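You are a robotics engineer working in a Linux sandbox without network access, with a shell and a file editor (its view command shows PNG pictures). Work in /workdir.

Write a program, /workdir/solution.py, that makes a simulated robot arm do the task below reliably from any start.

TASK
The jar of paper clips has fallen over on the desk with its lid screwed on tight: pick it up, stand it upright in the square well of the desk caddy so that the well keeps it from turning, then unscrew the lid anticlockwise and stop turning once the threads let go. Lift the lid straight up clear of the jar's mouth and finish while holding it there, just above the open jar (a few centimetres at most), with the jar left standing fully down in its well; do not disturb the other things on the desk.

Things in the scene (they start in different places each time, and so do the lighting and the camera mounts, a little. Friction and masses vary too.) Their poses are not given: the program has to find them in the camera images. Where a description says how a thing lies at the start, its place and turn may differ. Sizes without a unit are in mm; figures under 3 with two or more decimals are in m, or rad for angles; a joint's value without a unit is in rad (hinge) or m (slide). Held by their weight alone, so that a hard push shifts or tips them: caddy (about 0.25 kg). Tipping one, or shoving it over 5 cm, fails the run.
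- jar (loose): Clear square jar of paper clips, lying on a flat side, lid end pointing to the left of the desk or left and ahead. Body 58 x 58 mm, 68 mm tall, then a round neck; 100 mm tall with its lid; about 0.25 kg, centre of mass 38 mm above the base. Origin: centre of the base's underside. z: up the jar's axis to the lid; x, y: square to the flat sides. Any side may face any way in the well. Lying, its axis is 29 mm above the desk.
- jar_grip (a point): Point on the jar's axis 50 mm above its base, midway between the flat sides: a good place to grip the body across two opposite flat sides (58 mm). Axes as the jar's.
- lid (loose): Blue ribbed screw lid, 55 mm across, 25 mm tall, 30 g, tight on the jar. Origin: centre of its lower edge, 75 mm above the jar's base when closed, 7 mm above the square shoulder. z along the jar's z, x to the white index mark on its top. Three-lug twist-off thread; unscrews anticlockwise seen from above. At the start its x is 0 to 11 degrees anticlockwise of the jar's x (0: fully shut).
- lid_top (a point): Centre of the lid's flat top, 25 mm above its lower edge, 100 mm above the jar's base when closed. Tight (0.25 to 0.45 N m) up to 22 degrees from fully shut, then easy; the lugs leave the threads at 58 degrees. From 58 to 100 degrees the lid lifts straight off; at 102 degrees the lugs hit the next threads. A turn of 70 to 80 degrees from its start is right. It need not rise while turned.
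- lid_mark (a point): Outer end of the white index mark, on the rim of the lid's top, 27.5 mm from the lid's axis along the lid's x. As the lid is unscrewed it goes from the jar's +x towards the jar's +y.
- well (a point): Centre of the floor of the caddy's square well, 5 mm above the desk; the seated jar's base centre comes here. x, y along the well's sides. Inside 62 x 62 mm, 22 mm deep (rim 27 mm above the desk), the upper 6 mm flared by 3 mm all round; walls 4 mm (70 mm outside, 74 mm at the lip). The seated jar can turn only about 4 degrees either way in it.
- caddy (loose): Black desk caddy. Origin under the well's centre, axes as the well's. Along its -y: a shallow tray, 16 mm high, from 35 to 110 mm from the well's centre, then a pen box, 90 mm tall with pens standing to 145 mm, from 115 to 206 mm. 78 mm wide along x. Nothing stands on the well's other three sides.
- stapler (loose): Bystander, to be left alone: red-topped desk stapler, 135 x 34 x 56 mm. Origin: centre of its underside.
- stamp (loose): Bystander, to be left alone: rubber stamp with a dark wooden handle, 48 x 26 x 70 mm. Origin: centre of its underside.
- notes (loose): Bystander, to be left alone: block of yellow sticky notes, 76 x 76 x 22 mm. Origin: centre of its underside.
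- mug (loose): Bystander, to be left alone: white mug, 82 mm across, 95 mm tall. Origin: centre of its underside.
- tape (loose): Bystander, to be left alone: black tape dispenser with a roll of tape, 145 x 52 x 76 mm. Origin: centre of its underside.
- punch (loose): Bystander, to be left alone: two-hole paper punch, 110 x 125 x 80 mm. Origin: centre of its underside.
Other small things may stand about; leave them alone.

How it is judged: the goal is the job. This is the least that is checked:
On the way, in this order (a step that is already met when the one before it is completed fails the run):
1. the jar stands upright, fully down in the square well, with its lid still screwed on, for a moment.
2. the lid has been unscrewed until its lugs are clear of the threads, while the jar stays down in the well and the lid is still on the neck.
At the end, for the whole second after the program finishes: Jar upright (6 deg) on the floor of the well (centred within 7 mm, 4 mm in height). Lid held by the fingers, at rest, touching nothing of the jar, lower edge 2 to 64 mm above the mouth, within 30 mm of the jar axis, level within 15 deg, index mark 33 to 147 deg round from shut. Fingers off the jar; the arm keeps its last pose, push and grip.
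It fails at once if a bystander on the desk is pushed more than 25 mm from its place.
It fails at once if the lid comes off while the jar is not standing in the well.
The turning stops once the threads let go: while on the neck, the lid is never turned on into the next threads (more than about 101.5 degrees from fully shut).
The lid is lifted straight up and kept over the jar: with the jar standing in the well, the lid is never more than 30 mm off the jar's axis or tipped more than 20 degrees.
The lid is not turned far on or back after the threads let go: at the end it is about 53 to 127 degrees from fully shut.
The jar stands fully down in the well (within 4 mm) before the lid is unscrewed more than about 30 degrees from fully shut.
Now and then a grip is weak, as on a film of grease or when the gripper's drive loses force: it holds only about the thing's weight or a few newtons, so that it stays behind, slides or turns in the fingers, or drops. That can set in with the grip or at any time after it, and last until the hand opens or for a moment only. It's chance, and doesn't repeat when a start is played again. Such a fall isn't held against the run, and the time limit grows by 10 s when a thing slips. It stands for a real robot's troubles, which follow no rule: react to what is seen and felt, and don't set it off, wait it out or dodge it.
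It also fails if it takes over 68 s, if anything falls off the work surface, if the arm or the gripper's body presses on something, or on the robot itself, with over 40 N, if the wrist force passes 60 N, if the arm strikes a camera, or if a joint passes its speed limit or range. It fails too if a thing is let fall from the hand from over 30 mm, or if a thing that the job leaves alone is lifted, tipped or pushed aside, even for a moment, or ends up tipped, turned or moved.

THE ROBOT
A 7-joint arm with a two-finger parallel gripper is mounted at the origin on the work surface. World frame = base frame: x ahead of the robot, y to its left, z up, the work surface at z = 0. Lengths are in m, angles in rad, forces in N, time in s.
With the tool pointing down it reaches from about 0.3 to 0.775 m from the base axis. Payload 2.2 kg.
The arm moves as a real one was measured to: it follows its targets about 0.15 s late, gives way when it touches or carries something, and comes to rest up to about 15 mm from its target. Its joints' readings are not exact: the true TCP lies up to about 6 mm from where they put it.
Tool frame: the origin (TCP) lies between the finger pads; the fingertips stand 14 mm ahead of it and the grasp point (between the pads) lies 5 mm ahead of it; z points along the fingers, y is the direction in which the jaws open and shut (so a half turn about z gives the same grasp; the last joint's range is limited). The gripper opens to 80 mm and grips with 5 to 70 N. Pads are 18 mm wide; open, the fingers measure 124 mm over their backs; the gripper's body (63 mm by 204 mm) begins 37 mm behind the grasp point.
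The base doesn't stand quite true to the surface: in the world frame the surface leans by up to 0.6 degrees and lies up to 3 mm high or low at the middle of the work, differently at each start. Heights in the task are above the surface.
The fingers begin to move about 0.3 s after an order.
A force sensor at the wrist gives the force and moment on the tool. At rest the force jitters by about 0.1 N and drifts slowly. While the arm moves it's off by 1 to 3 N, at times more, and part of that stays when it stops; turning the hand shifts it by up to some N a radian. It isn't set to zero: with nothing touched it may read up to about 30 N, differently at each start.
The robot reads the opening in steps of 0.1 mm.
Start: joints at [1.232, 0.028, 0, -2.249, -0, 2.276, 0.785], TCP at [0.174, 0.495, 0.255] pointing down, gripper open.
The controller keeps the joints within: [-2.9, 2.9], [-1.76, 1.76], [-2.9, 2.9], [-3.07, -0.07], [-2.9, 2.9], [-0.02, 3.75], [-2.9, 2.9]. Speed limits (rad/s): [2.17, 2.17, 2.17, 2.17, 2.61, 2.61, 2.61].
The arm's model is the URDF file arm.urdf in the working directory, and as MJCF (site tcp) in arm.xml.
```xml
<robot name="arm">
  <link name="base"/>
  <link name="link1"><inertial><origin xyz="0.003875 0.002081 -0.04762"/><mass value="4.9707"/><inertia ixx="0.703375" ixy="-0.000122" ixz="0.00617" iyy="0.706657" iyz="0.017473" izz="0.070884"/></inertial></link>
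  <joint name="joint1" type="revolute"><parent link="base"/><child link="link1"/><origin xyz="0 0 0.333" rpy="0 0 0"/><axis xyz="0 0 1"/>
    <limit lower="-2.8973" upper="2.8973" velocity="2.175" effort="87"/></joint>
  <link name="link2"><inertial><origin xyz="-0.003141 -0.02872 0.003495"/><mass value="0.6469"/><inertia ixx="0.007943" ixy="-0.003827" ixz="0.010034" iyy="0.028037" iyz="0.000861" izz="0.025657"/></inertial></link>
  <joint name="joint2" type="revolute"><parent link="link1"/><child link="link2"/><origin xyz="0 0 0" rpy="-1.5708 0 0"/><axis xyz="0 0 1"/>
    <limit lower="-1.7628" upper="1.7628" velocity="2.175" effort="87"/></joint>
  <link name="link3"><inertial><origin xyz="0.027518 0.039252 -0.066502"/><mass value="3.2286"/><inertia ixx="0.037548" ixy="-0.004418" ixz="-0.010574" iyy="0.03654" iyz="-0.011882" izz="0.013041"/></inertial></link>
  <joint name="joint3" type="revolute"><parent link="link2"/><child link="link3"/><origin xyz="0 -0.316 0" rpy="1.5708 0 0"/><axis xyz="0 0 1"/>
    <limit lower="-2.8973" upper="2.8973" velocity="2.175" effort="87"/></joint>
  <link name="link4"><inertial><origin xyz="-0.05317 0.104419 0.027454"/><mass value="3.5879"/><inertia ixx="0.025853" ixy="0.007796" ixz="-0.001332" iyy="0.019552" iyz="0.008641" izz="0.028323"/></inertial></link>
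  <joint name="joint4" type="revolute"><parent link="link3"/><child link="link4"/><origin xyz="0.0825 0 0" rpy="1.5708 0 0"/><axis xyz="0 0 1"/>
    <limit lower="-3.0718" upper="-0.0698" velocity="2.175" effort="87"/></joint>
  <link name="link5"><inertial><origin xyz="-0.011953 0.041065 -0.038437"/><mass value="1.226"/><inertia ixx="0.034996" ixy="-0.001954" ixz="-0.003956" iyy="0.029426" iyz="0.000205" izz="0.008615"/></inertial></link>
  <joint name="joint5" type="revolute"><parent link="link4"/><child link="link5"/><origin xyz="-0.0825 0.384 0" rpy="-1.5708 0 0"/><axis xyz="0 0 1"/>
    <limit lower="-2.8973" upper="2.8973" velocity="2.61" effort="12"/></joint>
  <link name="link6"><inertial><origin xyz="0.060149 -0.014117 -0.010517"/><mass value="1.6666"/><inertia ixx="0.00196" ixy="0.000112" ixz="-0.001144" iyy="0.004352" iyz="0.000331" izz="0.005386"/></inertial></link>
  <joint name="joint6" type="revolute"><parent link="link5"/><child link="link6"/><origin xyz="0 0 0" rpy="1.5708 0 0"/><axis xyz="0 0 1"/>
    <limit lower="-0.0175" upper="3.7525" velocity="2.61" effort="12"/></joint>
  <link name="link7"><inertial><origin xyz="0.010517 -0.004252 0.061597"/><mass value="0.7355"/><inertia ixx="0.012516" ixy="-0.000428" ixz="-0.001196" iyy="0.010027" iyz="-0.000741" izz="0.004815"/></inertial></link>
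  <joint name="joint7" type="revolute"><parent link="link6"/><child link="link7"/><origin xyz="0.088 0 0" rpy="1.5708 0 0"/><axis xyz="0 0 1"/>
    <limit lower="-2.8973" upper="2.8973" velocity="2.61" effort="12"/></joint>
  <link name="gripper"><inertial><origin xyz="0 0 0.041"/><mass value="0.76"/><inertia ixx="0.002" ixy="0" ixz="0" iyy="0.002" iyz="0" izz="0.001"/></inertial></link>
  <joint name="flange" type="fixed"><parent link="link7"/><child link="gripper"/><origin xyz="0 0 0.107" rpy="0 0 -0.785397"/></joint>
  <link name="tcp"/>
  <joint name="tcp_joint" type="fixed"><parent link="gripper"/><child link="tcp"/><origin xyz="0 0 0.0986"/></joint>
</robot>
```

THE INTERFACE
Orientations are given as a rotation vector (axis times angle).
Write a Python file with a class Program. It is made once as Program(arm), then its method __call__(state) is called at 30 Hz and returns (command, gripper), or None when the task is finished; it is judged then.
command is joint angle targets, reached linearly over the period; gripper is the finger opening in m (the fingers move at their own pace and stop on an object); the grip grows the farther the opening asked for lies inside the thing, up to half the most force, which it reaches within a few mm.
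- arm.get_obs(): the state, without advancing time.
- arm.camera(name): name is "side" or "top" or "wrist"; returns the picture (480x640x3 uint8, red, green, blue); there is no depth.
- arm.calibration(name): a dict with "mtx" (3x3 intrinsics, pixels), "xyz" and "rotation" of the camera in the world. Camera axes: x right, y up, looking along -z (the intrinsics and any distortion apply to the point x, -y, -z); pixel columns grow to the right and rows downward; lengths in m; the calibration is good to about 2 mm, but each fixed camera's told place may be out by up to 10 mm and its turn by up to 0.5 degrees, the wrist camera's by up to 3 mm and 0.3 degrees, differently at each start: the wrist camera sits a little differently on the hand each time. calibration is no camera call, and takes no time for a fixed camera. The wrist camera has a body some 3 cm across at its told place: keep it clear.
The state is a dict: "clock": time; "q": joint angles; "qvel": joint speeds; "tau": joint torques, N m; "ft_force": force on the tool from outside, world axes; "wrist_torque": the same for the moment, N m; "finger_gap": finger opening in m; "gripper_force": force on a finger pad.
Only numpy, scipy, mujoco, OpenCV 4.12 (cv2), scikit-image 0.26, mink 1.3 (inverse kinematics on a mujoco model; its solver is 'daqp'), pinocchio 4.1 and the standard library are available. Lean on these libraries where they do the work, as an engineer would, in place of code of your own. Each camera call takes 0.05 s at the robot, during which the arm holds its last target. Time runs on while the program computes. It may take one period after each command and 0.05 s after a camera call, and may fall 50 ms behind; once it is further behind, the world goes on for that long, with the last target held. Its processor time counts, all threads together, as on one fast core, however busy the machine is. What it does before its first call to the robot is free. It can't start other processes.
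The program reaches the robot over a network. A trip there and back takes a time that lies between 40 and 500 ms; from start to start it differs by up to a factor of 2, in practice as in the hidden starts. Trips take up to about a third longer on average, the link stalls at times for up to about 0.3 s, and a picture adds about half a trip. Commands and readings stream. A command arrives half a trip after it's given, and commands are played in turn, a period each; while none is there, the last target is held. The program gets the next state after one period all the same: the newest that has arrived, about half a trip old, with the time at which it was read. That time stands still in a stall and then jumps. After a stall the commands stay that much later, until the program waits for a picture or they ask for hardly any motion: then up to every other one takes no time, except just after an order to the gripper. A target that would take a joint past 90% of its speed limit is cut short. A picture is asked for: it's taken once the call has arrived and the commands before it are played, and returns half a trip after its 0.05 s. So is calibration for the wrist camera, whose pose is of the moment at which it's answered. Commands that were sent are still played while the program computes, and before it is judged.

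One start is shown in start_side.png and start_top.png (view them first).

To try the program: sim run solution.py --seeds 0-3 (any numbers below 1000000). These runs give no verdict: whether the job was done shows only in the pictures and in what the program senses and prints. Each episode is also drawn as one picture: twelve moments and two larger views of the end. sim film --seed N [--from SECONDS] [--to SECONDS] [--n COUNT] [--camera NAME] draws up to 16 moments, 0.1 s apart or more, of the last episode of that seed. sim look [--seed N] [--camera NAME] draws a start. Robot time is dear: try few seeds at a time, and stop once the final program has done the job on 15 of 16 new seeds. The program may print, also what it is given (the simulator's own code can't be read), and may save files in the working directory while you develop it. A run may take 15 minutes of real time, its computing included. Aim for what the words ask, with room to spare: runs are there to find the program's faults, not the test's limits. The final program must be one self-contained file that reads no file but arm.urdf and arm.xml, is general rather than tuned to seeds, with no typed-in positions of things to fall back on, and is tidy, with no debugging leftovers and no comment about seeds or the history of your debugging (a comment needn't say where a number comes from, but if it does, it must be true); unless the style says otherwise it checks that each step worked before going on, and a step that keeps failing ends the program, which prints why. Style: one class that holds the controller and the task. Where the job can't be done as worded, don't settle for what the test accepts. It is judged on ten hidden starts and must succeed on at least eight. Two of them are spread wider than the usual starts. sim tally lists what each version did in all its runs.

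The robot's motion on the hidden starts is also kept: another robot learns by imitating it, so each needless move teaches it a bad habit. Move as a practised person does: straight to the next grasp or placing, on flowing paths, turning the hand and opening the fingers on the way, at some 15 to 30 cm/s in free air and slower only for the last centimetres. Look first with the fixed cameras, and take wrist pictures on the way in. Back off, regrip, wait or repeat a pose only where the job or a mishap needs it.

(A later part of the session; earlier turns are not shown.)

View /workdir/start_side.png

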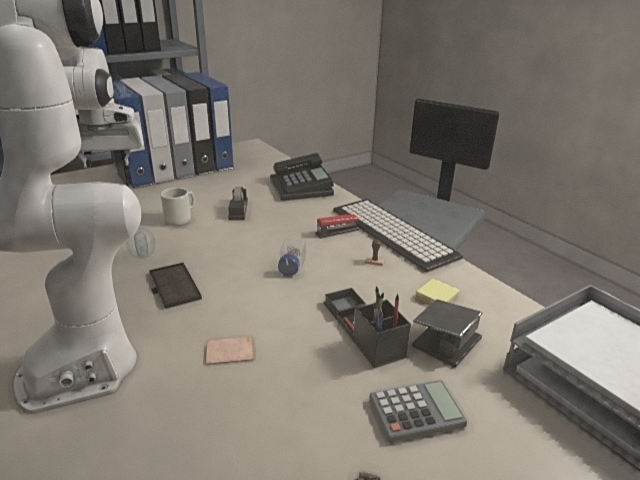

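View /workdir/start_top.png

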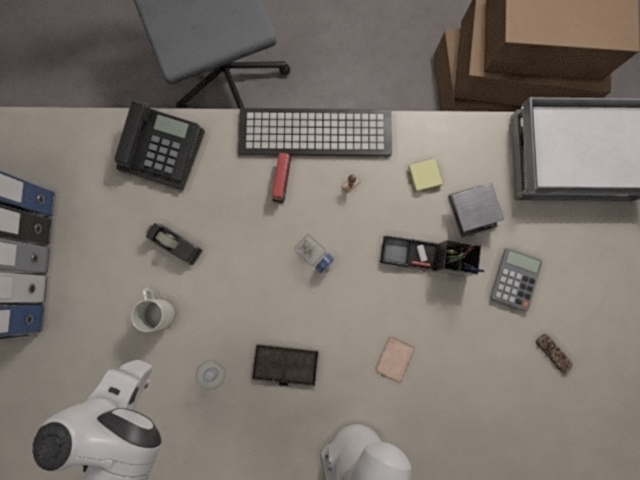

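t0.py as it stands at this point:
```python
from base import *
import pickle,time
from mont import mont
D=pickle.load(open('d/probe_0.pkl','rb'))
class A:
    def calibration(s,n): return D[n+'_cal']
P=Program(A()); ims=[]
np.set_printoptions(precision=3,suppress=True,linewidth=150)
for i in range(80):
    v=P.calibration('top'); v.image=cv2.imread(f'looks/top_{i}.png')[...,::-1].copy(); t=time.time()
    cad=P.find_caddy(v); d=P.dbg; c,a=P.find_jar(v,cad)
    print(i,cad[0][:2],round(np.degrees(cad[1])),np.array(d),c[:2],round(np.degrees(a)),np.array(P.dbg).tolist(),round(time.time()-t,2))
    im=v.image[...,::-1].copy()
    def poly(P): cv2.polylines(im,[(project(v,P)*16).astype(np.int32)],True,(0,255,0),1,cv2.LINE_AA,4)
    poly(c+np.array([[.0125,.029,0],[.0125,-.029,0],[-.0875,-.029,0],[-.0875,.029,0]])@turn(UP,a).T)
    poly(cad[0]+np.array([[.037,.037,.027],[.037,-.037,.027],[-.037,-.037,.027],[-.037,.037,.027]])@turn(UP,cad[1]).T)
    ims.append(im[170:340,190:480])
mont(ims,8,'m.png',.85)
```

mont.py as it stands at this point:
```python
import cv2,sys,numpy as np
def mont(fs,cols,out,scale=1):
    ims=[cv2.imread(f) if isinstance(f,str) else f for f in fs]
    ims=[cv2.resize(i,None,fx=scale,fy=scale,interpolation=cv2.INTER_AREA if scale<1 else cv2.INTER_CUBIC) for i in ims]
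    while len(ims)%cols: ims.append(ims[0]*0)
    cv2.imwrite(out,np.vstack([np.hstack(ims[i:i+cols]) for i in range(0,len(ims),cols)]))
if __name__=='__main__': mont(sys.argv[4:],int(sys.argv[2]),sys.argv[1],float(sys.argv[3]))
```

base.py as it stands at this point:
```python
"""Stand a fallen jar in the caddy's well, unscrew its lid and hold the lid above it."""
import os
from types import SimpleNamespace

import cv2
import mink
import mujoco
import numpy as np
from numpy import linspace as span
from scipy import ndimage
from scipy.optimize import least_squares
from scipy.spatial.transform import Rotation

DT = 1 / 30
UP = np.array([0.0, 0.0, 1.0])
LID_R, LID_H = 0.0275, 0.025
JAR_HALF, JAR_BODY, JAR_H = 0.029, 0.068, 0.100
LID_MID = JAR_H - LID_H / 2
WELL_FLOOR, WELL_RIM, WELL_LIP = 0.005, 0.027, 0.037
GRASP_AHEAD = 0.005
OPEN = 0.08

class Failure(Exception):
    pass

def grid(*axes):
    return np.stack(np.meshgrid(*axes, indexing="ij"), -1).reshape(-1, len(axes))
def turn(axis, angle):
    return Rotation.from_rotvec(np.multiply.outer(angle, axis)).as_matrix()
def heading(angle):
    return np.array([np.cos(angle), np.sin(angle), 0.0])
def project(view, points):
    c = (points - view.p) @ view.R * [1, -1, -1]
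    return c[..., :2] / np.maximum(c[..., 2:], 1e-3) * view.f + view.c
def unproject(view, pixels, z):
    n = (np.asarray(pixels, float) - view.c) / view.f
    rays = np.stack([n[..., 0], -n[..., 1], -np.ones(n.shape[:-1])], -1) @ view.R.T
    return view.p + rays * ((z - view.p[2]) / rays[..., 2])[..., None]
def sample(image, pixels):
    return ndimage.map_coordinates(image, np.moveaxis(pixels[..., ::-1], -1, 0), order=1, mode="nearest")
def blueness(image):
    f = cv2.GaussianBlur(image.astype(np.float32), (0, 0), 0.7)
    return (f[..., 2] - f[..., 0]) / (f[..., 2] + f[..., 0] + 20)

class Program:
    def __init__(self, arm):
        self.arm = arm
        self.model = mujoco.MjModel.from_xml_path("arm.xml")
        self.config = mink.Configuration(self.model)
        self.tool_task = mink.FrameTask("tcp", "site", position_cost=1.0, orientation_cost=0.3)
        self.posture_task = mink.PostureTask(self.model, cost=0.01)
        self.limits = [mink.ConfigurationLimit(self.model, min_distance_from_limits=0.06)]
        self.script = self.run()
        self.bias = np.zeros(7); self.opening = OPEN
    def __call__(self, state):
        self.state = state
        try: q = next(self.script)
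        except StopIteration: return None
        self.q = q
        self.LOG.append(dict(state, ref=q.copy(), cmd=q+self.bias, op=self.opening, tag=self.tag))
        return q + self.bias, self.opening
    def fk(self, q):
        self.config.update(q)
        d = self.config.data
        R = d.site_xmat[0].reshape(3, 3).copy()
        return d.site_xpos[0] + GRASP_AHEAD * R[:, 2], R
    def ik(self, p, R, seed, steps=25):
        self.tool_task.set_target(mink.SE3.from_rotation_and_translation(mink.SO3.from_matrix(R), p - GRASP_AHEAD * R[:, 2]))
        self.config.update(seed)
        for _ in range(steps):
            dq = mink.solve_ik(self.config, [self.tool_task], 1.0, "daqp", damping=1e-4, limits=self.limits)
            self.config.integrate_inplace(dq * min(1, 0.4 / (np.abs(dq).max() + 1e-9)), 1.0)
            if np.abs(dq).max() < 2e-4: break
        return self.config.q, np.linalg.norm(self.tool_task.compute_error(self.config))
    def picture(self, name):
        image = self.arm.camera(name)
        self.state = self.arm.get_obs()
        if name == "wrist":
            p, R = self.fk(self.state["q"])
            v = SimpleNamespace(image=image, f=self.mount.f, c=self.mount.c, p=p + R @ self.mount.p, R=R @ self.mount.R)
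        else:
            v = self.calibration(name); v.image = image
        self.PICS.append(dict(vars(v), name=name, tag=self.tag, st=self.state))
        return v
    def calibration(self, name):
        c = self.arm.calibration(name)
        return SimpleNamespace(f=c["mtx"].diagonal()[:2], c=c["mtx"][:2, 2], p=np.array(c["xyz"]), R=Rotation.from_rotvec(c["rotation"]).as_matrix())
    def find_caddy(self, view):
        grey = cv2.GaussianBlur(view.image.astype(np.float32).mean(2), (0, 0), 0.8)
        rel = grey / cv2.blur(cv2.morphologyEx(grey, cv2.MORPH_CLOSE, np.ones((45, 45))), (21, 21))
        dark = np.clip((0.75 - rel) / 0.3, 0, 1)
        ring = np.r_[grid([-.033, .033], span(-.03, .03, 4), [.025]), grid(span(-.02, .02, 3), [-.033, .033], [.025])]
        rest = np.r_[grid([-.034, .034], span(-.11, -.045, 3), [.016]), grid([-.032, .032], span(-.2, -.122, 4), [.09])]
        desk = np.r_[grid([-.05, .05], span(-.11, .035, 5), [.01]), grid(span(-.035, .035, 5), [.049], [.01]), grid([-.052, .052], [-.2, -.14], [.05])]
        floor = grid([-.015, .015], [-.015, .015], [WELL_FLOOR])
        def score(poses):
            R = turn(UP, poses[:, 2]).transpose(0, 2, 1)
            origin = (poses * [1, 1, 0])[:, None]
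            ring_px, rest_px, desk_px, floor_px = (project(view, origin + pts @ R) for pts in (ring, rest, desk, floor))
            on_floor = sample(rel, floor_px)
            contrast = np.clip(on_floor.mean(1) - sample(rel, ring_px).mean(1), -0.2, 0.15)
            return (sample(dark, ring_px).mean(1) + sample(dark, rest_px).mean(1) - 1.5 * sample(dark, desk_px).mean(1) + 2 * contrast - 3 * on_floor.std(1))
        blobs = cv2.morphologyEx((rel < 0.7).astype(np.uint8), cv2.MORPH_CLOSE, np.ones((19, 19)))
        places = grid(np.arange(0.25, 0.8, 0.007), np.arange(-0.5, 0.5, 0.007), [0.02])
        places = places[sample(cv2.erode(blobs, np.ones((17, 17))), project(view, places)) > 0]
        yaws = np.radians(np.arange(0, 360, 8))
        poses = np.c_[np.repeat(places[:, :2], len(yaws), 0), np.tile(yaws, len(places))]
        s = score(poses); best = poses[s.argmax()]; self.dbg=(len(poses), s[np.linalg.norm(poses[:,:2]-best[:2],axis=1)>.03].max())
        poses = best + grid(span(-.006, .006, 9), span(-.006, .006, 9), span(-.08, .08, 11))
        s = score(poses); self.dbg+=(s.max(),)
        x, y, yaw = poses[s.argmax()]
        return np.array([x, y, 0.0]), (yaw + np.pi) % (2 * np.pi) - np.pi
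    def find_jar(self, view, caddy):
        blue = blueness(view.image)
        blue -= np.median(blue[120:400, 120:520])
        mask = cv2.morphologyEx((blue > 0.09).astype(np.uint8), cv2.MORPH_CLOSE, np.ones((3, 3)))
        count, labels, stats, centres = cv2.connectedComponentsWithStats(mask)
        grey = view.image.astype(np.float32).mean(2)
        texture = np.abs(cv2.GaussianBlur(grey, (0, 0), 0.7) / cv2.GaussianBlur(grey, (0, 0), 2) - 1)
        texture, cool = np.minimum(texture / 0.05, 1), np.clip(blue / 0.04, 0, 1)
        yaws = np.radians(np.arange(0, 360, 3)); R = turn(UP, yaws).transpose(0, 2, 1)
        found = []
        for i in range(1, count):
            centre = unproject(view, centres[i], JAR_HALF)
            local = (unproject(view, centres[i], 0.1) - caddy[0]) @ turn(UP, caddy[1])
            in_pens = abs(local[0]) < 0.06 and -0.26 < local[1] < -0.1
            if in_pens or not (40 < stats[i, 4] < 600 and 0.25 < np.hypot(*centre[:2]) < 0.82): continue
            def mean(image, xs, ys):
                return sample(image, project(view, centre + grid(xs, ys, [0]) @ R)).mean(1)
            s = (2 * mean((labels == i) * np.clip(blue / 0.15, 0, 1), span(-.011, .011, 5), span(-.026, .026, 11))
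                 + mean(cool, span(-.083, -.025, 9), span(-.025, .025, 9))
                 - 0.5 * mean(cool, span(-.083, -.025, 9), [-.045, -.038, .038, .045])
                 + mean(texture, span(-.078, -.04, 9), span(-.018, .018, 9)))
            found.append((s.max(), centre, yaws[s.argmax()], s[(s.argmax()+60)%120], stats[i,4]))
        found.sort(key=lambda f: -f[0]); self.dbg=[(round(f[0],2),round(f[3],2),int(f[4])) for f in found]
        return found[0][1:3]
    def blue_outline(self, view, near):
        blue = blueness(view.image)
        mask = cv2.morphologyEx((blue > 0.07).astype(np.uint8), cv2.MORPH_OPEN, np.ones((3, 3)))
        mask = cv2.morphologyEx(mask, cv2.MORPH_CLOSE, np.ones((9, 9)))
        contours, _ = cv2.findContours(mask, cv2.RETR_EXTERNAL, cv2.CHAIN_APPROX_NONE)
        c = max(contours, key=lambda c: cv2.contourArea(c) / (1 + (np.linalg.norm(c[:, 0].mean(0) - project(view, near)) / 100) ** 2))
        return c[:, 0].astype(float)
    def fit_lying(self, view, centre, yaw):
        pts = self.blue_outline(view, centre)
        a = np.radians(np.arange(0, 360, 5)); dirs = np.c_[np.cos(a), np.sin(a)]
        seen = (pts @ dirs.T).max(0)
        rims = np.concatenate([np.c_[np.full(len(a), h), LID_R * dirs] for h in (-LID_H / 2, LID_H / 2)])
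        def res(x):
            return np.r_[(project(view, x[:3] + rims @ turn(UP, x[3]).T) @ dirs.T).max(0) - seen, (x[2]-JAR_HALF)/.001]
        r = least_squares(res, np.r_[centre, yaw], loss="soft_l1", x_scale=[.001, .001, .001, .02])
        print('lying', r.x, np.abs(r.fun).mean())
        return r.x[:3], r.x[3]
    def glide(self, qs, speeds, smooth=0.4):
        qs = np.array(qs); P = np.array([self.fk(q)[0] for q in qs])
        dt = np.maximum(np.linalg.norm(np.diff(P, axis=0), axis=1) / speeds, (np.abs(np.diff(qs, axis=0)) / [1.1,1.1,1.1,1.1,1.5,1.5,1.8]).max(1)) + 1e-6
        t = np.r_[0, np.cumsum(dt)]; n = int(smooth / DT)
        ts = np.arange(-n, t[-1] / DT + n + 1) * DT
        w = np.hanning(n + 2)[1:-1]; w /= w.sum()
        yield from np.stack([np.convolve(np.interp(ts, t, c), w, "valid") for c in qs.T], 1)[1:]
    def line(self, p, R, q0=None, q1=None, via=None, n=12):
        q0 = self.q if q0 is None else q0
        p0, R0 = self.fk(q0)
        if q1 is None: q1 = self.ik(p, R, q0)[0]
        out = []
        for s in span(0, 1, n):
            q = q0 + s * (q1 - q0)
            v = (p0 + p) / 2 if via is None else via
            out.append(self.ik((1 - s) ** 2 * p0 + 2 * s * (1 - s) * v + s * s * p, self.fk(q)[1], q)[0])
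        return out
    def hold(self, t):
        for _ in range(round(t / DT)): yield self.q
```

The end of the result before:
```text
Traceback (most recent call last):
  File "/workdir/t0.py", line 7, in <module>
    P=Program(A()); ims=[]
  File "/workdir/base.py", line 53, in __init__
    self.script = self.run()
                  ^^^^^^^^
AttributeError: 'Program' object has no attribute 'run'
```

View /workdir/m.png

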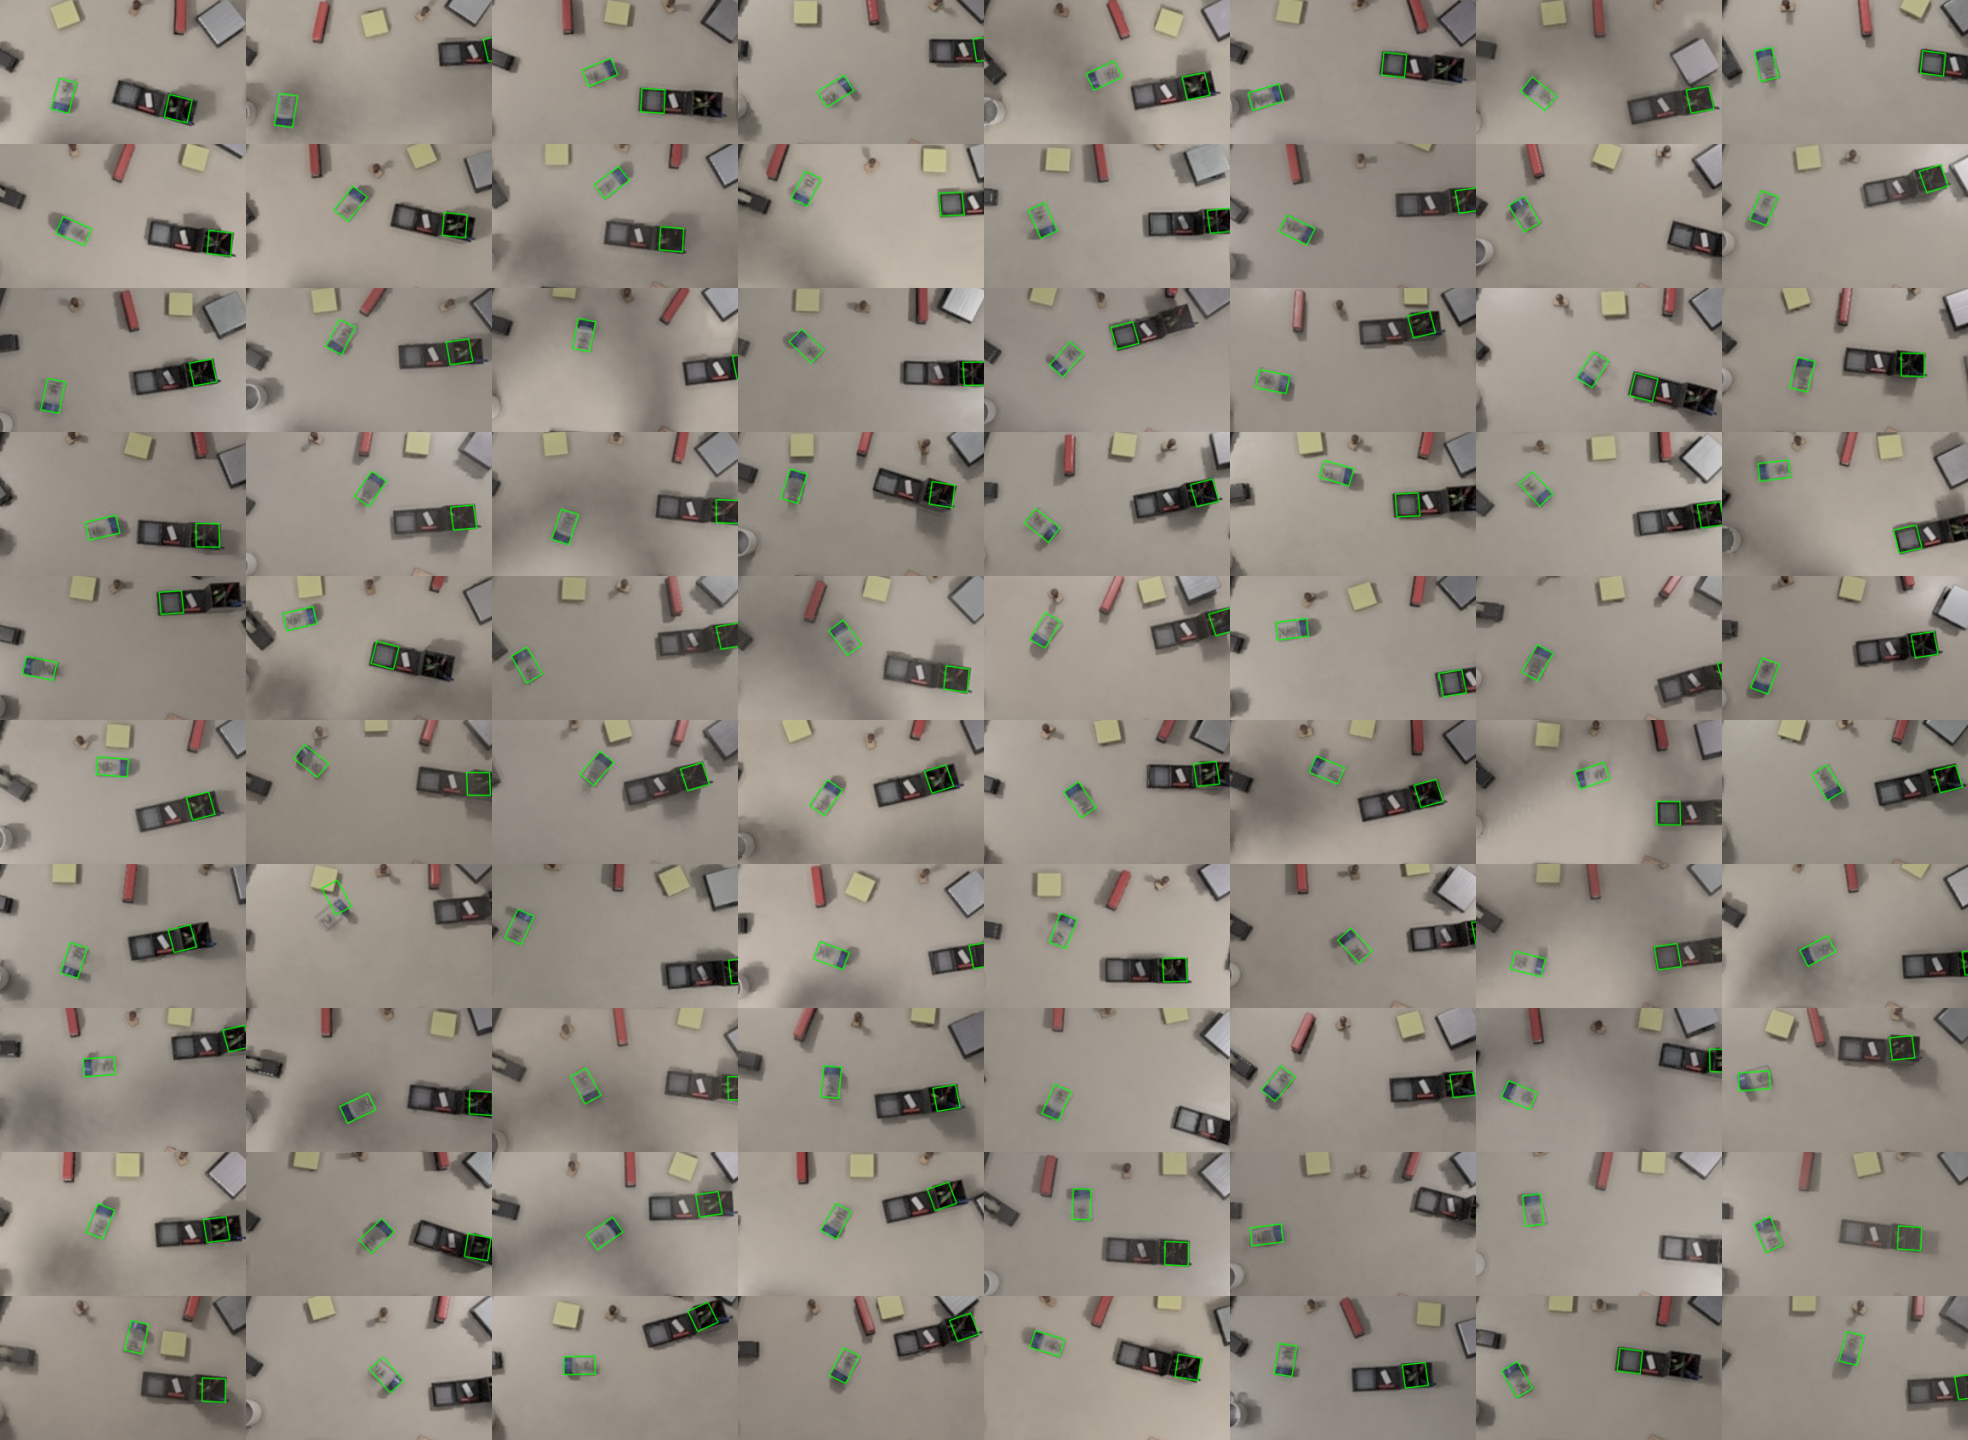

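```bash
cd /workdir; sed -i 's/^P=Program/Program.run=lambda s:None\nP=Program/' t0.py; python t0.py
```

```text
0 [0.451 0.052] -17 [18360.        1.334     2.248] [0.415 0.265] 165 [[2.759999990463257, 1.8899999856948853, 202.0]] 0.11
1 [ 0.578 -0.209] 2 [22095.        1.272     2.209] [0.37  0.336] 177 [[2.9200000762939453, 1.7000000476837158, 186.0]] 0.12
2 [ 0.429 -0.055] -5 [23760.        1.592     2.242] [0.537 0.079] 294 [[2.630000114440918, 1.809999942779541, 185.0]] 0.12
3 [ 0.585 -0.207] -1 [35415.        1.442     2.186] [0.483 0.116] 309 [[2.509999990463257, 1.6200000047683716, 173.0]] 0.19
4 [ 0.445 -0.055] 9 [15300.        1.378     2.243] [0.496 0.108] 111 [[2.640000104904175, 1.7200000286102295, 183.0]] 0.08
5 [ 0.546 -0.07 ] -9 [20340.        1.311     2.271] [0.458 0.309] 288 [[2.930000066757202, 2.2100000381469727, 221.0]] 0.1
6 [ 0.397 -0.072] 10 [16560.        1.412     2.19 ] [0.481 0.287] 54 [[2.259999990463257, 1.399999976158142, 157.0]] 0.09
7 [ 0.546 -0.221] -8 [22950.        1.079     2.156] [0.589 0.326] 9 [[2.8299999237060547, 1.7799999713897705, 199.0]] 0.11
8 [ 0.463 -0.053] -11 [16200.        1.249     2.128] [0.493 0.257] 66 [[2.640000104904175, 2.0399999618530273, 207.0]] 0.09
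9 [ 0.519 -0.053] -13 [20475.        1.224     2.239] [0.593 0.1  ] 321 [[2.6700000762939453, 2.049999952316284, 206.0]] 0.1
10 [0.467 0.06 ] -9 [18540.        1.675     2.258] [0.654 0.043] 303 [[2.680000066757202, 1.9700000286102295, 203.0]] 0.09
11 [ 0.557 -0.23 ] 2 [17550.        1.272     2.171] [0.583 0.257] 153 [[2.7799999713897705, 1.8200000524520874, 194.0]] 0.09
12 [ 0.492 -0.102] 0 [19845.        1.452     2.126] [0.479 0.255] 204 [[2.509999990463257, 1.6699999570846558, 179.0]] 0.1
13 [ 0.558 -0.12 ] 1 [17550.        1.406     2.253] [0.465 0.212] 246 [[2.390000104904175, 1.7599999904632568, 179.0]] 0.09
14 [ 0.452 -0.202] -17 [25695.        1.409     2.173] [0.566 0.323] 30 [[2.799999952316284, 1.7899999618530273, 201.0]] 0.12
15 [ 0.596 -0.039] 11 [19935.        1.169     2.137] [0.52 0.34] 159 [[2.25, 1.5199999809265137, 151.0]] 0.1
16 [ 0.452 -0.006] 8 [16245.        1.389     2.219] [0.377 0.296] 168 [[2.7300000190734863, 1.7899999618530273, 203.0]] 0.09
17 [ 0.533 -0.077] 2 [20430.        1.388     2.265] [0.567 0.172] 147 [[2.200000047683716, 1.3700000047683716, 148.0]] 0.1
18 [ 0.48  -0.197] 5 [18810.        1.499     2.249] [0.642 0.156] 348 [[2.7699999809265137, 1.6799999475479126, 179.0]] 0.1
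19 [ 0.479 -0.109] -3 [20430.        1.379     2.236] [0.598 0.266] 51 [[2.369999885559082, 1.649999976158142, 179.0]] 0.1
20 [0.602 0.004] 14 [25380.        1.421     2.176] [0.5   0.219] 132 [[2.5799999237060547, 1.659999966621399, 173.0]] 0.12
21 [0.611 0.001] 5 [22950.        1.305     2.182] [0.452 0.286] 252 [[2.4600000381469727, 1.7799999713897705, 188.0]] 0.11
22 [ 0.434 -0.077] -16 [22770.        1.514     2.213] [0.462 0.106] 141 [[2.5999999046325684, 1.7400000095367432, 190.0]] 0.11
23 [0.522 0.027] -7 [21060.        1.448     2.154] [0.516 0.193] 351 [[2.7200000286102295, 1.7699999809265137, 191.0]] 0.1
24 [ 0.431 -0.022] -6 [20745.        1.557     2.262] [0.456 0.095] 282 [[2.5399999618530273, 2.0399999618530273, 190.0]] 0.1
25 [ 0.463 -0.052] 3 [21015.        1.747     2.183] [0.602 0.037] 324 [[2.359999895095825, 1.4800000190734863, 154.0]] 0.1
26 [ 0.512 -0.108] -9 [14895.        1.549     2.208] [0.418 0.237] 159 [[2.569999933242798, 1.4299999475479126, 157.0]] 0.08
27 [ 0.592 -0.024] -19 [21915.        1.43      2.138] [0.621 0.269] 345 [[2.8399999141693115, 2.5199999809265137, 193.0]] 0.11
28 [ 0.515 -0.062] 10 [27585.        1.33      2.045] [0.435 0.244] 225 [[2.440000057220459, 1.6399999856948853, 180.0]] 0.13
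29 [ 0.518 -0.109] 2 [22410.        1.265     2.236] [0.614 0.08 ] 258 [[2.6700000762939453, 2.119999885559082, 190.0]] 0.11
30 [ 0.46  -0.094] 5 [17100.        1.396     2.172] [0.548 0.242] 222 [[2.5399999618530273, 1.7999999523162842, 201.0]] 0.09
31 [ 0.405 -0.135] 13 [23310.        1.696     2.205] [0.634 0.329] 99 [[2.9000000953674316, 1.8899999856948853, 207.0]] 0.11
32 [ 0.673 -0.095] 2 [17235.        1.271     2.258] [0.471 0.368] 75 [[2.8299999237060547, 1.899999976158142, 207.0]] 0.09
33 [0.498 0.017] -13 [18720.        1.415     2.25 ] [0.632 0.251] 285 [[2.8299999237060547, 2.0399999618530273, 204.0]] 0.1
34 [ 0.534 -0.113] 4 [24795.        1.292     2.126] [0.505 0.366] 24 [[2.1600000858306885, 1.3200000524520874, 150.0]] 0.12
35 [ 0.456 -0.05 ] -12 [16110.        1.457     2.041] [0.587 0.137] 30 [[2.259999990463257, 1.440000057220459, 151.0]] 0.09
36 [ 0.559 -0.125] 12 [23805.        1.355     2.169] [0.552 0.282] 147 [[2.5399999618530273, 1.899999976158142, 174.0]] 0.11
37 [ 0.404 -0.249] 7 [16695.        1.541     2.247] [0.592 0.224] 279 [[2.680000066757202, 2.049999952316284, 184.0]] 0.09
38 [ 0.389 -0.164] 15 [27900.        1.408     2.128] [0.512 0.244] 336 [[2.799999952316284, 1.7699999809265137, 188.0]] 0.13
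39 [ 0.507 -0.01 ] 5 [20790.        1.133     2.119] [0.404 0.335] 165 [[2.890000104904175, 1.9500000476837158, 207.0]] 0.1
40 [ 0.438 -0.021] 12 [18090.        1.758     2.261] [0.602 0.06 ] 264 [[2.5399999618530273, 1.8300000429153442, 163.0]] 0.1
41 [ 0.558 -0.136] -9 [21735.        1.253     2.185] [0.655 0.273] 39 [[2.109999895095825, 1.2400000095367432, 134.0]] 0.11
42 [ 0.522 -0.007] 12 [22995.        1.248     2.129] [0.629 0.097] 321 [[2.299999952316284, 2.0399999618530273, 145.0]] 0.11
43 [ 0.519 -0.025] 12 [17640.        1.36      2.276] [0.537 0.155] 324 [[2.8399999141693115, 2.0999999046325684, 215.0]] 0.09
44 [ 0.57  -0.113] -1 [23130.        1.314     2.212] [0.531 0.173] 30 [[2.799999952316284, 1.7999999523162842, 199.0]] 0.11
45 [ 0.473 -0.   ] 12 [14760.        1.683     2.268] [0.611 0.181] 66 [[2.799999952316284, 1.7899999618530273, 197.0]] 0.08
46 [ 0.452 -0.158] -2 [20340.        1.488     2.223] [0.566 0.121] 105 [[2.7200000286102295, 1.7200000286102295, 175.0]] 0.1
47 [ 0.522 -0.08 ] 9 [22455.        1.545     2.193] [0.522 0.103] 204 [[2.700000047683716, 2.049999952316284, 190.0]] 0.11
48 [0.488 0.001] 7 [22050.        1.521     2.279] [0.413 0.235] 162 [[2.5199999809265137, 1.5199999809265137, 169.0]] 0.11
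49 [ 0.596 -0.197] 5 [30870.        1.218     2.136] [0.621 0.152] 303 [[2.0799999237060547, 1.2400000095367432, 135.0]] 0.15
50 [ 0.391 -0.132] 4 [20250.        1.583     2.046] [0.593 0.357] 333 [[2.7899999618530273, 1.8799999952316284, 199.0]] 0.1
51 [ 0.436 -0.203] 9 [18630.        1.41      2.173] [0.449 0.126] 249 [[2.619999885559082, 1.7100000381469727, 181.0]] 0.1
52 [0.413 0.035] -1 [16785.        1.489     2.14 ] [0.577 0.191] 330 [[2.5, 1.5700000524520874, 167.0]] 0.09
53 [ 0.51 -0.16] 3 [22950.        1.288     2.195] [0.52  0.084] 39 [[2.509999990463257, 1.5800000429153442, 171.0]] 0.11
54 [ 0.452 -0.154] 7 [17730.        1.464     2.198] [0.429 0.257] 258 [[2.430000066757202, 1.5099999904632568, 166.0]] 0.09
55 [ 0.422 -0.16 ] 2 [21690.        1.585     2.243] [0.46  0.186] 114 [[2.9100000858306885, 1.7699999809265137, 189.0]] 0.1
56 [ 0.63  -0.143] 3 [18810.        1.37      2.247] [0.566 0.177] 93 [[2.7799999713897705, 1.7899999618530273, 193.0]] 0.09
57 [ 0.463 -0.106] -8 [20835.        1.571     2.255] [0.419 0.136] 120 [[2.7899999618530273, 1.7699999809265137, 189.0]] 0.1
58 [ 0.508 -0.14 ] -8 [15300.        1.542     2.2  ] [0.473 0.142] 207 [[2.240000009536743, 1.340000033378601, 148.0]] 0.08
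59 [ 0.437 -0.022] 5 [19620.        1.321     2.174] [0.555 0.157] 354 [[2.690000057220459, 1.7400000095367432, 192.0]] 0.1
60 [ 0.389 -0.189] -19 [15885.        1.33      2.211] [0.421 0.242] 153 [[2.119999885559082, 1.3300000429153442, 151.0]] 0.09
61 [ 0.485 -0.095] 3 [24570.        1.467     2.232] [0.488 0.329] 141 [[2.7799999713897705, 1.850000023841858, 194.0]] 0.12
62 [ 0.598 -0.179] -12 [19665.        1.315     2.236] [0.495 0.354] 66 [[2.819999933242798, 1.7999999523162842, 208.0]] 0.1
63 [0.624 0.041] -4 [17775.        1.193     2.176] [0.525 0.393] 105 [[2.4800000190734863, 1.7300000190734863, 182.0]] 0.1
64 [ 0.489 -0.084] 3 [18585.        1.544     2.246] [0.568 0.123] 336 [[2.7699999809265137, 2.0899999141693115, 215.0]] 0.1
65 [ 0.486 -0.122] -20 [24840.        1.296     1.993] [0.509 0.014] 312 [[2.8399999141693115, 1.7999999523162842, 193.0]] 0.12
66 [ 0.574 -0.088] 0 [15615.       1.32     2.15] [0.513 0.066] 306 [[2.799999952316284, 1.6399999856948853, 176.0]] 0.08
67 [ 0.571 -0.053] 11 [14715.        1.335     2.29 ] [0.502 0.163] 150 [[2.819999933242798, 1.7799999713897705, 188.0]] 0.08
68 [ 0.425 -0.157] 177 [16605.        1.815     1.95 ] [0.625 0.143] 3 [[2.4200000762939453, 1.649999976158142, 178.0]] 0.09
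69 [ 0.595 -0.18 ] -16 [32985.        1.039     2.047] [0.498 0.305] 279 [[2.6500000953674316, 1.7599999904632568, 197.0]] 0.16
70 [ 0.442 -0.171] -7 [14850.        1.519     2.151] [0.609 0.28 ] 15 [[2.4600000381469727, 1.7100000381469727, 192.0]] 0.08
71 [0.497 0.042] -9 [10935.        1.102     1.546] [0.528 0.327] 24 [[2.119999885559082, 1.25, 139.0]] 0.07
72 [ 0.464 -0.036] -7 [29205.        1.52      2.204] [0.66  0.014] 348 [[2.2300000190734863, 1.2899999618530273, 141.0]] 0.13
73 [ 0.431 -0.174] 5 [27180.        1.342     2.092] [ 0.473 -0.016] 228 [[2.3399999141693115, 1.409999966621399, 158.0]] 0.13
74 [ 0.635 -0.08 ] 15 [27630.        1.172     2.207] [0.534 0.215] 90 [[2.7799999713897705, 1.8600000143051147, 201.0]] 0.13
75 [ 0.599 -0.088] 16 [27495.        1.22      2.042] [0.499 0.134] 150 [[2.5999999046325684, 1.809999942779541, 170.0]] 0.13
76 [ 0.568 -0.008] -17 [20160.        1.386     2.148] [0.618 0.291] 75 [[2.7699999809265137, 2.009999990463257, 207.0]] 0.1
77 [0.485 0.028] 2 [17280.        1.671     2.275] [0.517 0.288] 171 [[2.5799999237060547, 1.6699999570846558, 174.0]] 0.09
78 [ 0.547 -0.035] -9 [18720.        1.493     2.275] [0.523 0.347] 30 [[2.75, 2.059999942779541, 197.0]] 0.1
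79 [ 0.442 -0.176] 4 [24120.        1.443     2.128] [0.551 0.054] 159 [[1.9199999570846558, 1.440000057220459, 139.0]] 0.12
```

```bash
cd /workdir; python - <<'E'
import cv2
from mont import mont
mont([cv2.imread(f'looks/top_{i}.png')[190:340,200:500] for i in (68,71,49,79,27,42)],2,'m.png',2.8)
E
```

View /workdir/m.png

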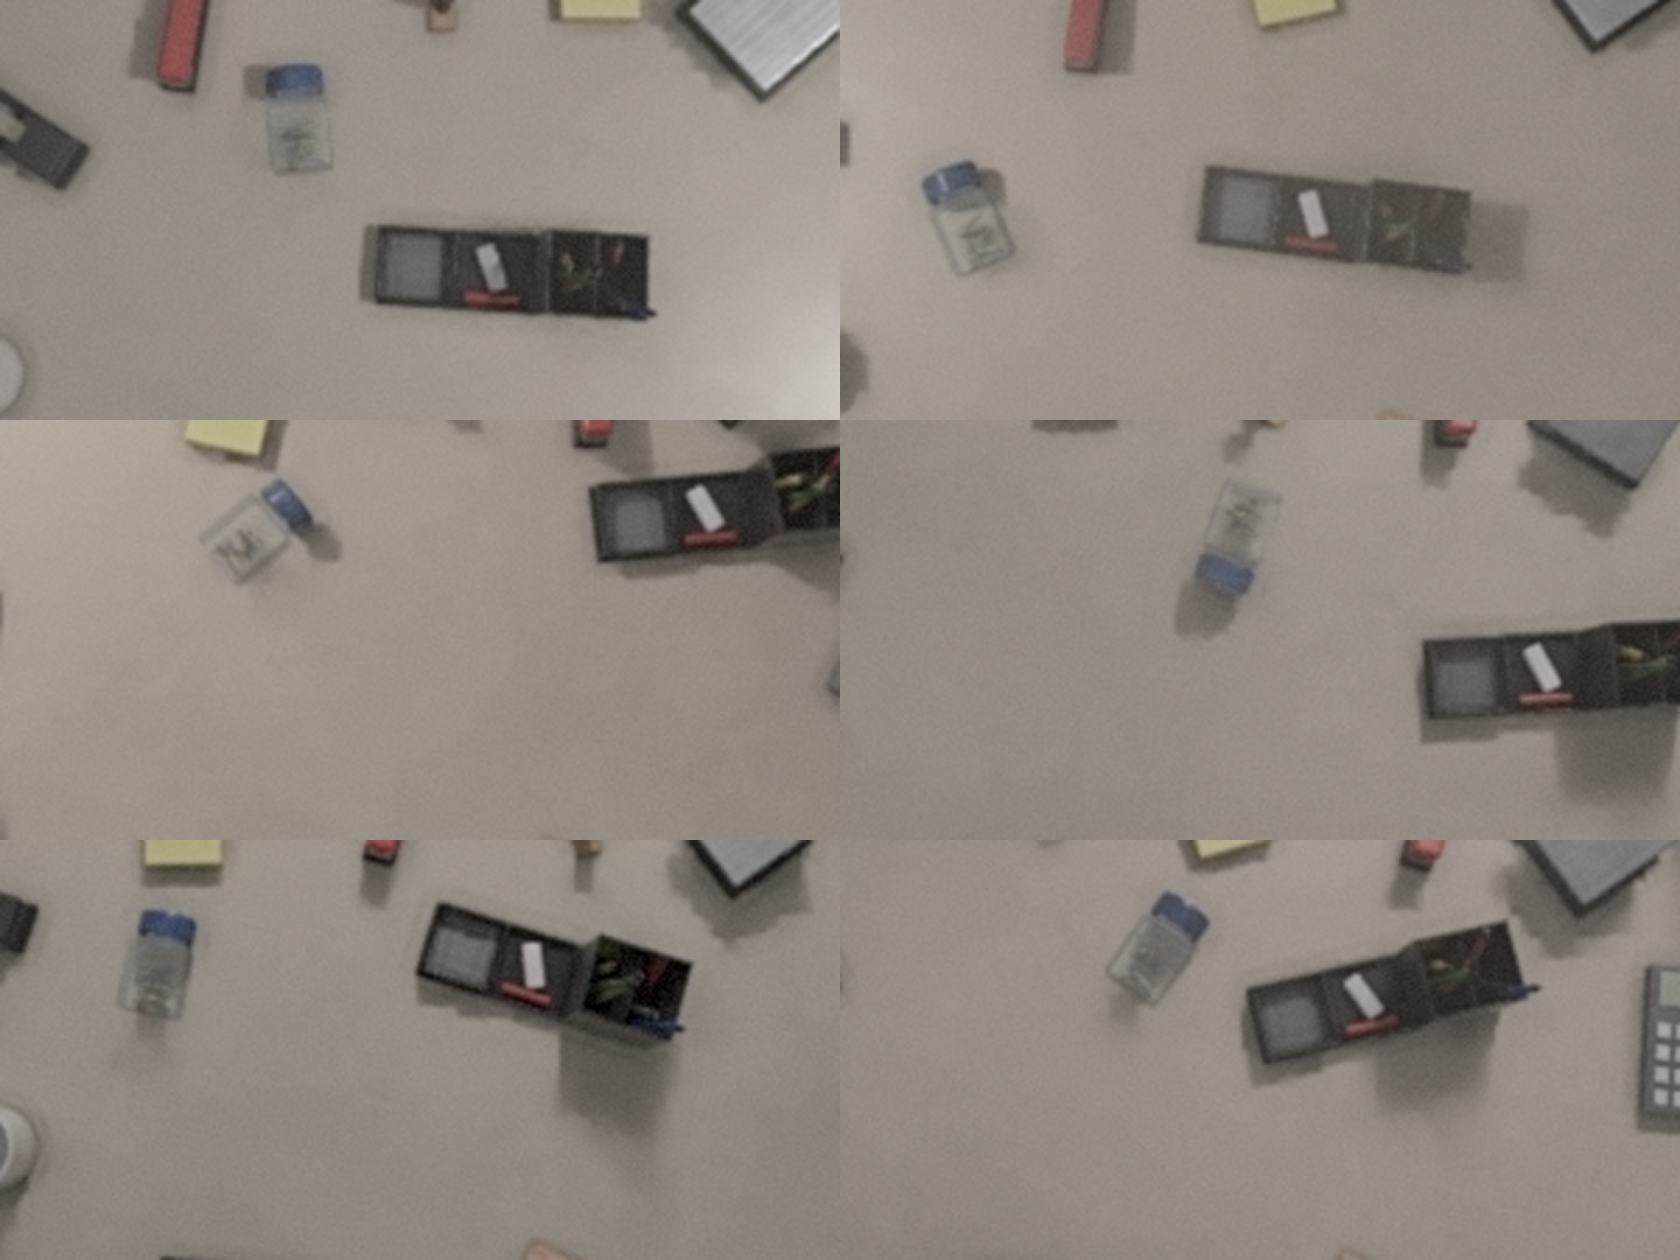

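```bash
cd /workdir; python - <<'E'
s=open('base.py').read()
s=s.replace("""            contrast = np.clip(on_floor.mean(1) - sample(rel, ring_px).mean(1), -0.2, 0.15)
""","""            contrast = sum(np.clip(on_floor.mean(1) - sample(rel, px).mean(1), -0.2, 0.15) for px in (ring_px, project(view, origin + box @ R)))
""").replace("        floor = grid(","        box = grid([-.02, 0, .02], [-.185, -.16, -.135], [.07])\n        floor = grid(").replace("rel < 0.7)","rel < 0.75)")
open('base.py','w').write(s)
E
python t0.py | awk '{print}' | cut -c1-70 | awk 'NR%8==5 || NR==72'
cat > exp1.py <<'E'
    LOG=[];PICS=[];tag=''
    def fix(self,n=2):
        for i in range(n):
            yield from self.hold(.5)
            e=self.q-self.state['q']; print(self.tag,'err mm',np.round(1e3*(self.fk(self.state['q'])[0]-self.fk(self.q)[0]),1),np.round(e*1e3,1))
            for k in range(6):
                self.bias=self.bias+e/6; yield self.q
        yield from self.hold(.4)
        print(self.tag,'final mm',np.round(1e3*(self.fk(self.state['q'])[0]-self.fk(self.q)[0]),1))
    def go(self,p,R,v=.2,**k):
        yield from self.glide(self.line(p,R,**k),v)
    def run(self):
        import pickle
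        try: yield from self.body()
        finally: pickle.dump((self.LOG,self.PICS),open('d/exp_%d.pkl'%int(abs(self.LOG[0]['ft_force'][0])*100),'wb')); print('id',int(abs(self.LOG[0]['ft_force'][0])*100))
    def body(self):
        self.q=self.state['q'].copy()
        m=self.calibration('wrist'); p,R=self.fk(self.q); m.p=R.T@(m.p-p); m.R=R.T@m.R; self.mount=m
        top=self.picture('top'); self.picture('wrist'); cad=self.find_caddy(top); c,a=self.find_jar(top,cad); print(cad,c,a)
        th=np.radians(45)
        def pickR(a):
            z=-np.cos(th)*UP-np.sin(th)*heading(a); x=-np.cos(th)*heading(a)+np.sin(th)*UP
            return np.c_[x,np.cross(z,x),z]
        R=pickR(a); pv=c+.06*heading(a)+.09*UP
        sols=[self.ik(pv,R,np.array([.4,.4,0,-2,0,2.3,q7]),60) for q7 in (-2,.8,2.4)]
        q1=min(sols,key=lambda s:s[1]*1e3+np.abs(s[0]-self.q).max())[0]; print(q1)
        self.tag='view'; yield from self.go(pv,R,.25,q1=q1)
        self.picture('wrist')
        yield from self.fix(1)
        c,a=self.fit_lying(self.picture('wrist'),c,a); R=pickR(a)
        self.tag='down'; yield from self.go(c+.02*UP,R,.12,via=c+.06*UP); yield from self.fix(1)
        self.picture('wrist')
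        yield from self.go(c,R,.05); yield from self.fix(1)
        self.picture('wrist'); self.tag='grip'; self.opening=0.; yield from self.hold(1.5); print(self.state['finger_gap'],self.state['gripper_force'])
        self.picture('wrist')
        self.tag='lift'; yield from self.go(c+.1*UP,R,.15); yield from self.fix(1); self.picture('wrist')
        b=heading(cad[1]+np.pi/2); z=-np.sin(th)*UP-np.cos(th)*b; x=np.sin(th)*b-np.cos(th)*UP; R2=np.c_[x,np.cross(z,x),z]
        w=cad[0]+UP*(LID_MID+WELL_FLOOR)
        self.tag='v1'; R1=turn(R2[:,1],-.6*np.sign(np.cross(R2[:,1],-R2[:,2])[2]*-1))@R2
        q1=self.ik(w+.12*UP+.08*b,R1,np.array([.2,.4,0,-2,-.5,2.2,0]),60)[0]
        yield from self.go(w+.12*UP+.08*b,R1,.25,q1=q1); yield from self.fix(1); self.picture('wrist')
        self.tag='v2'; yield from self.go(w+.06*UP+.08*b,R2); yield from self.fix(1); self.picture('wrist')
        self.tag='v3'; yield from self.go(w+.05*UP+.03*b,R2); yield from self.fix(1); self.picture('wrist')
        self.tag='v4'; yield from self.go(w+.035*UP,R2); yield from self.fix(1); self.picture('wrist'); self.picture('top'); self.picture('side')
E
cat base.py exp1.py > e1.py; sim run e1.py --seeds 2-2;  sim run e1.py --seeds 16-16
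```

```text
4 [ 0.445 -0.055] 9 [20655.        0.978     2.543] [0.496 0.108] 111 
12 [ 0.492 -0.102] 0 [25110.        1.199     2.426] [0.479 0.255] 204
20 [0.602 0.004] 14 [28035.        1.33      2.476] [0.5   0.219] 132 
28 [ 0.515 -0.062] 10 [31545.        1.058     2.345] [0.435 0.244] 22
36 [ 0.559 -0.125] 12 [31815.        0.955     2.469] [0.552 0.282] 14
44 [ 0.57  -0.113] -1 [29880.        1.002     2.512] [0.531 0.173] 30
52 [0.413 0.035] -1 [22095.        1.089     2.44 ] [0.577 0.191] 330 
60 [ 0.389 -0.189] -19 [17865.        1.171     2.511] [0.421 0.242] 1
68 [0.44  0.032] -5 [20790.        1.551     2.487] [0.625 0.143] 3 [[
71 [0.497 0.042] -9 [17145.        0.854     1.846] [0.528 0.327] 24 [
76 [ 0.568 -0.008] -17 [22905.        1.171     2.448] [0.618 0.291] 7
seed 2: ran (26.27 s, 0.23 s of it while the program computed)
  peaks (forces smoothed over 0.04 s; joint_speed as a share of its limit): {'wrist_N': 28.11, 'joint_speed': 0.7}
  printed:
    (array([ 0.445 , -0.0785,  0.    ]), np.float64(-0.06400000000000006)) [0.54973956 0.06026087 0.029     ] 5.1312680008633285
    [-0.3020242   0.63234833  0.13718639 -1.75986214  0.57128222  1.84493029
     -1.69018814]
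    view err mm [-0.4 -1.1 -5.5] [ -7.2   3.2   2.3  14.1  11.9 -32.  -13.7]
    view final mm [-0.3 -0.3  0.2]
    lying [ 5.38006411e-01  6.50829092e-02 -3.93263042e-03  5.18786373e+00] 2.379530521645577
    down err mm [-2.9 -0.7  4.1] [  7.3  -4.    1.4 -13.6   2.8  46.3  -1.4]
    down final mm [2.3 0.3 1.5]
    down err mm [ 1.7  0.2 14.6] [ 3.6 29.3 -1.9  8.  -0.6 21.6 -3.5]
    down final mm [ 1.5  0.1 13.8]
    0.052643999999999996 35.26216146961218
    lift err mm [  8.4   2.9 -20.4] [-10.2 -46.2   1.2 -17.4 -20.6 -53.6  44.5]
    lift final mm [ 5.3  0.6 -3. ]
    v1 err mm [-8.5 -3.1  1.2] [ 21.3  11.7 -17.9   2.1 -16.2  42.    6.1]
    v1 final mm [-0.7  0.3 -0.1]
    v2 err mm [ 3.4  4.7 -8.9] [-14.4  -7.4  24.2   8.7   4.6 -62.3 -10.5]
    v2 final mm [ 0.4  0.6 -0.5]
    v3 err mm [ 0.1 -3.4  4.6] [ -0.5  -8.1  -9.1 -17.1  -0.1  51.5 -23.8]
    v3 final mm [ 0.2  2.7 -1.4]
    v4 err mm [-1.8  0.5  1.5] [-0.6  9.1 -0.2  8.5  2.1 -2.5 -8.3]
    v4 final mm [-1.8  0.5  1.3]
    id 51
seed 2 drawn, picture: /workdir/pics/film_3_2.png
1 run
seed 16: ran (26.14 s, 0.18 s of it while the program computed)
  peaks (forces smoothed over 0.04 s; joint_speed as a share of its limit): {'wrist_N': 26.54, 'joint_speed': 0.7}
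  printed:
    (array([ 0.4615, -0.0085,  0.    ]), np.float64(0.13962634015954656)) [0.38669787 0.29563803 0.029     ] 2.9321531433504737
    [ 2.34462336  0.74220987 -1.37671534 -2.6977873  -0.68390105  3.09057546
      2.79663139]
    view err mm [ 0.3 -3.2 -1.9] [  1.4  -1.9  -9.4  -0.  -19.3  19.7  31.4]
    view final mm [-0.8  0.5 -1.5]
    lying [0.40021093 0.30436988 0.00981888 2.93452219] 2.5816709220700584
    down err mm [-1.7  0.6  2.9] [-10.6   5.3  11.9   1.5  35.1   7.5 -17.8]
    down final mm [-1.3  0.5  1.1]
    down err mm [-2.3  0.2  3.6] [ -8.2  14.2   6.4   8.1   8.7   7.9 -13.6]
    down final mm [-2.3  0.2  3.5]
    0.052216 34.79124839802921
    lift err mm [ 5.6  6.7 -5.6] [ 24.  -50.8 -20.2 -15.1 -34.8 -63.7 -21.9]
    lift final mm [ 2.2  1.2 -2.6]
    v1 err mm [ 2.  -5.5  4.6] [-25.2   9.5  33.   -0.   30.2   3.2 -16. ]
    v1 final mm [-2.5  1.3  1.6]
    v2 err mm [-4.6 -0.5  0. ] [ 20.9  13.3 -11.9   9.9 -37.6 -14.2  61.1]
    v2 final mm [-2.1  0.   2.8]
    v3 err mm [ 0.5 -2.8  5.6] [ -2.4  -4.3  -9.  -14.8  -1.6  51.5 -14.5]
    v3 final mm [-0.5  2.7 -0. ]
    v4 err mm [-1.5  0.  -0.5] [ 0.   2.1 -0.   4.5  0.7 -2.  -0.4]
    v4 final mm [-1.5  0.  -0.5]
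    id 767
seed 16 drawn, picture: /workdir/pics/film_4_16.png
1 run
```

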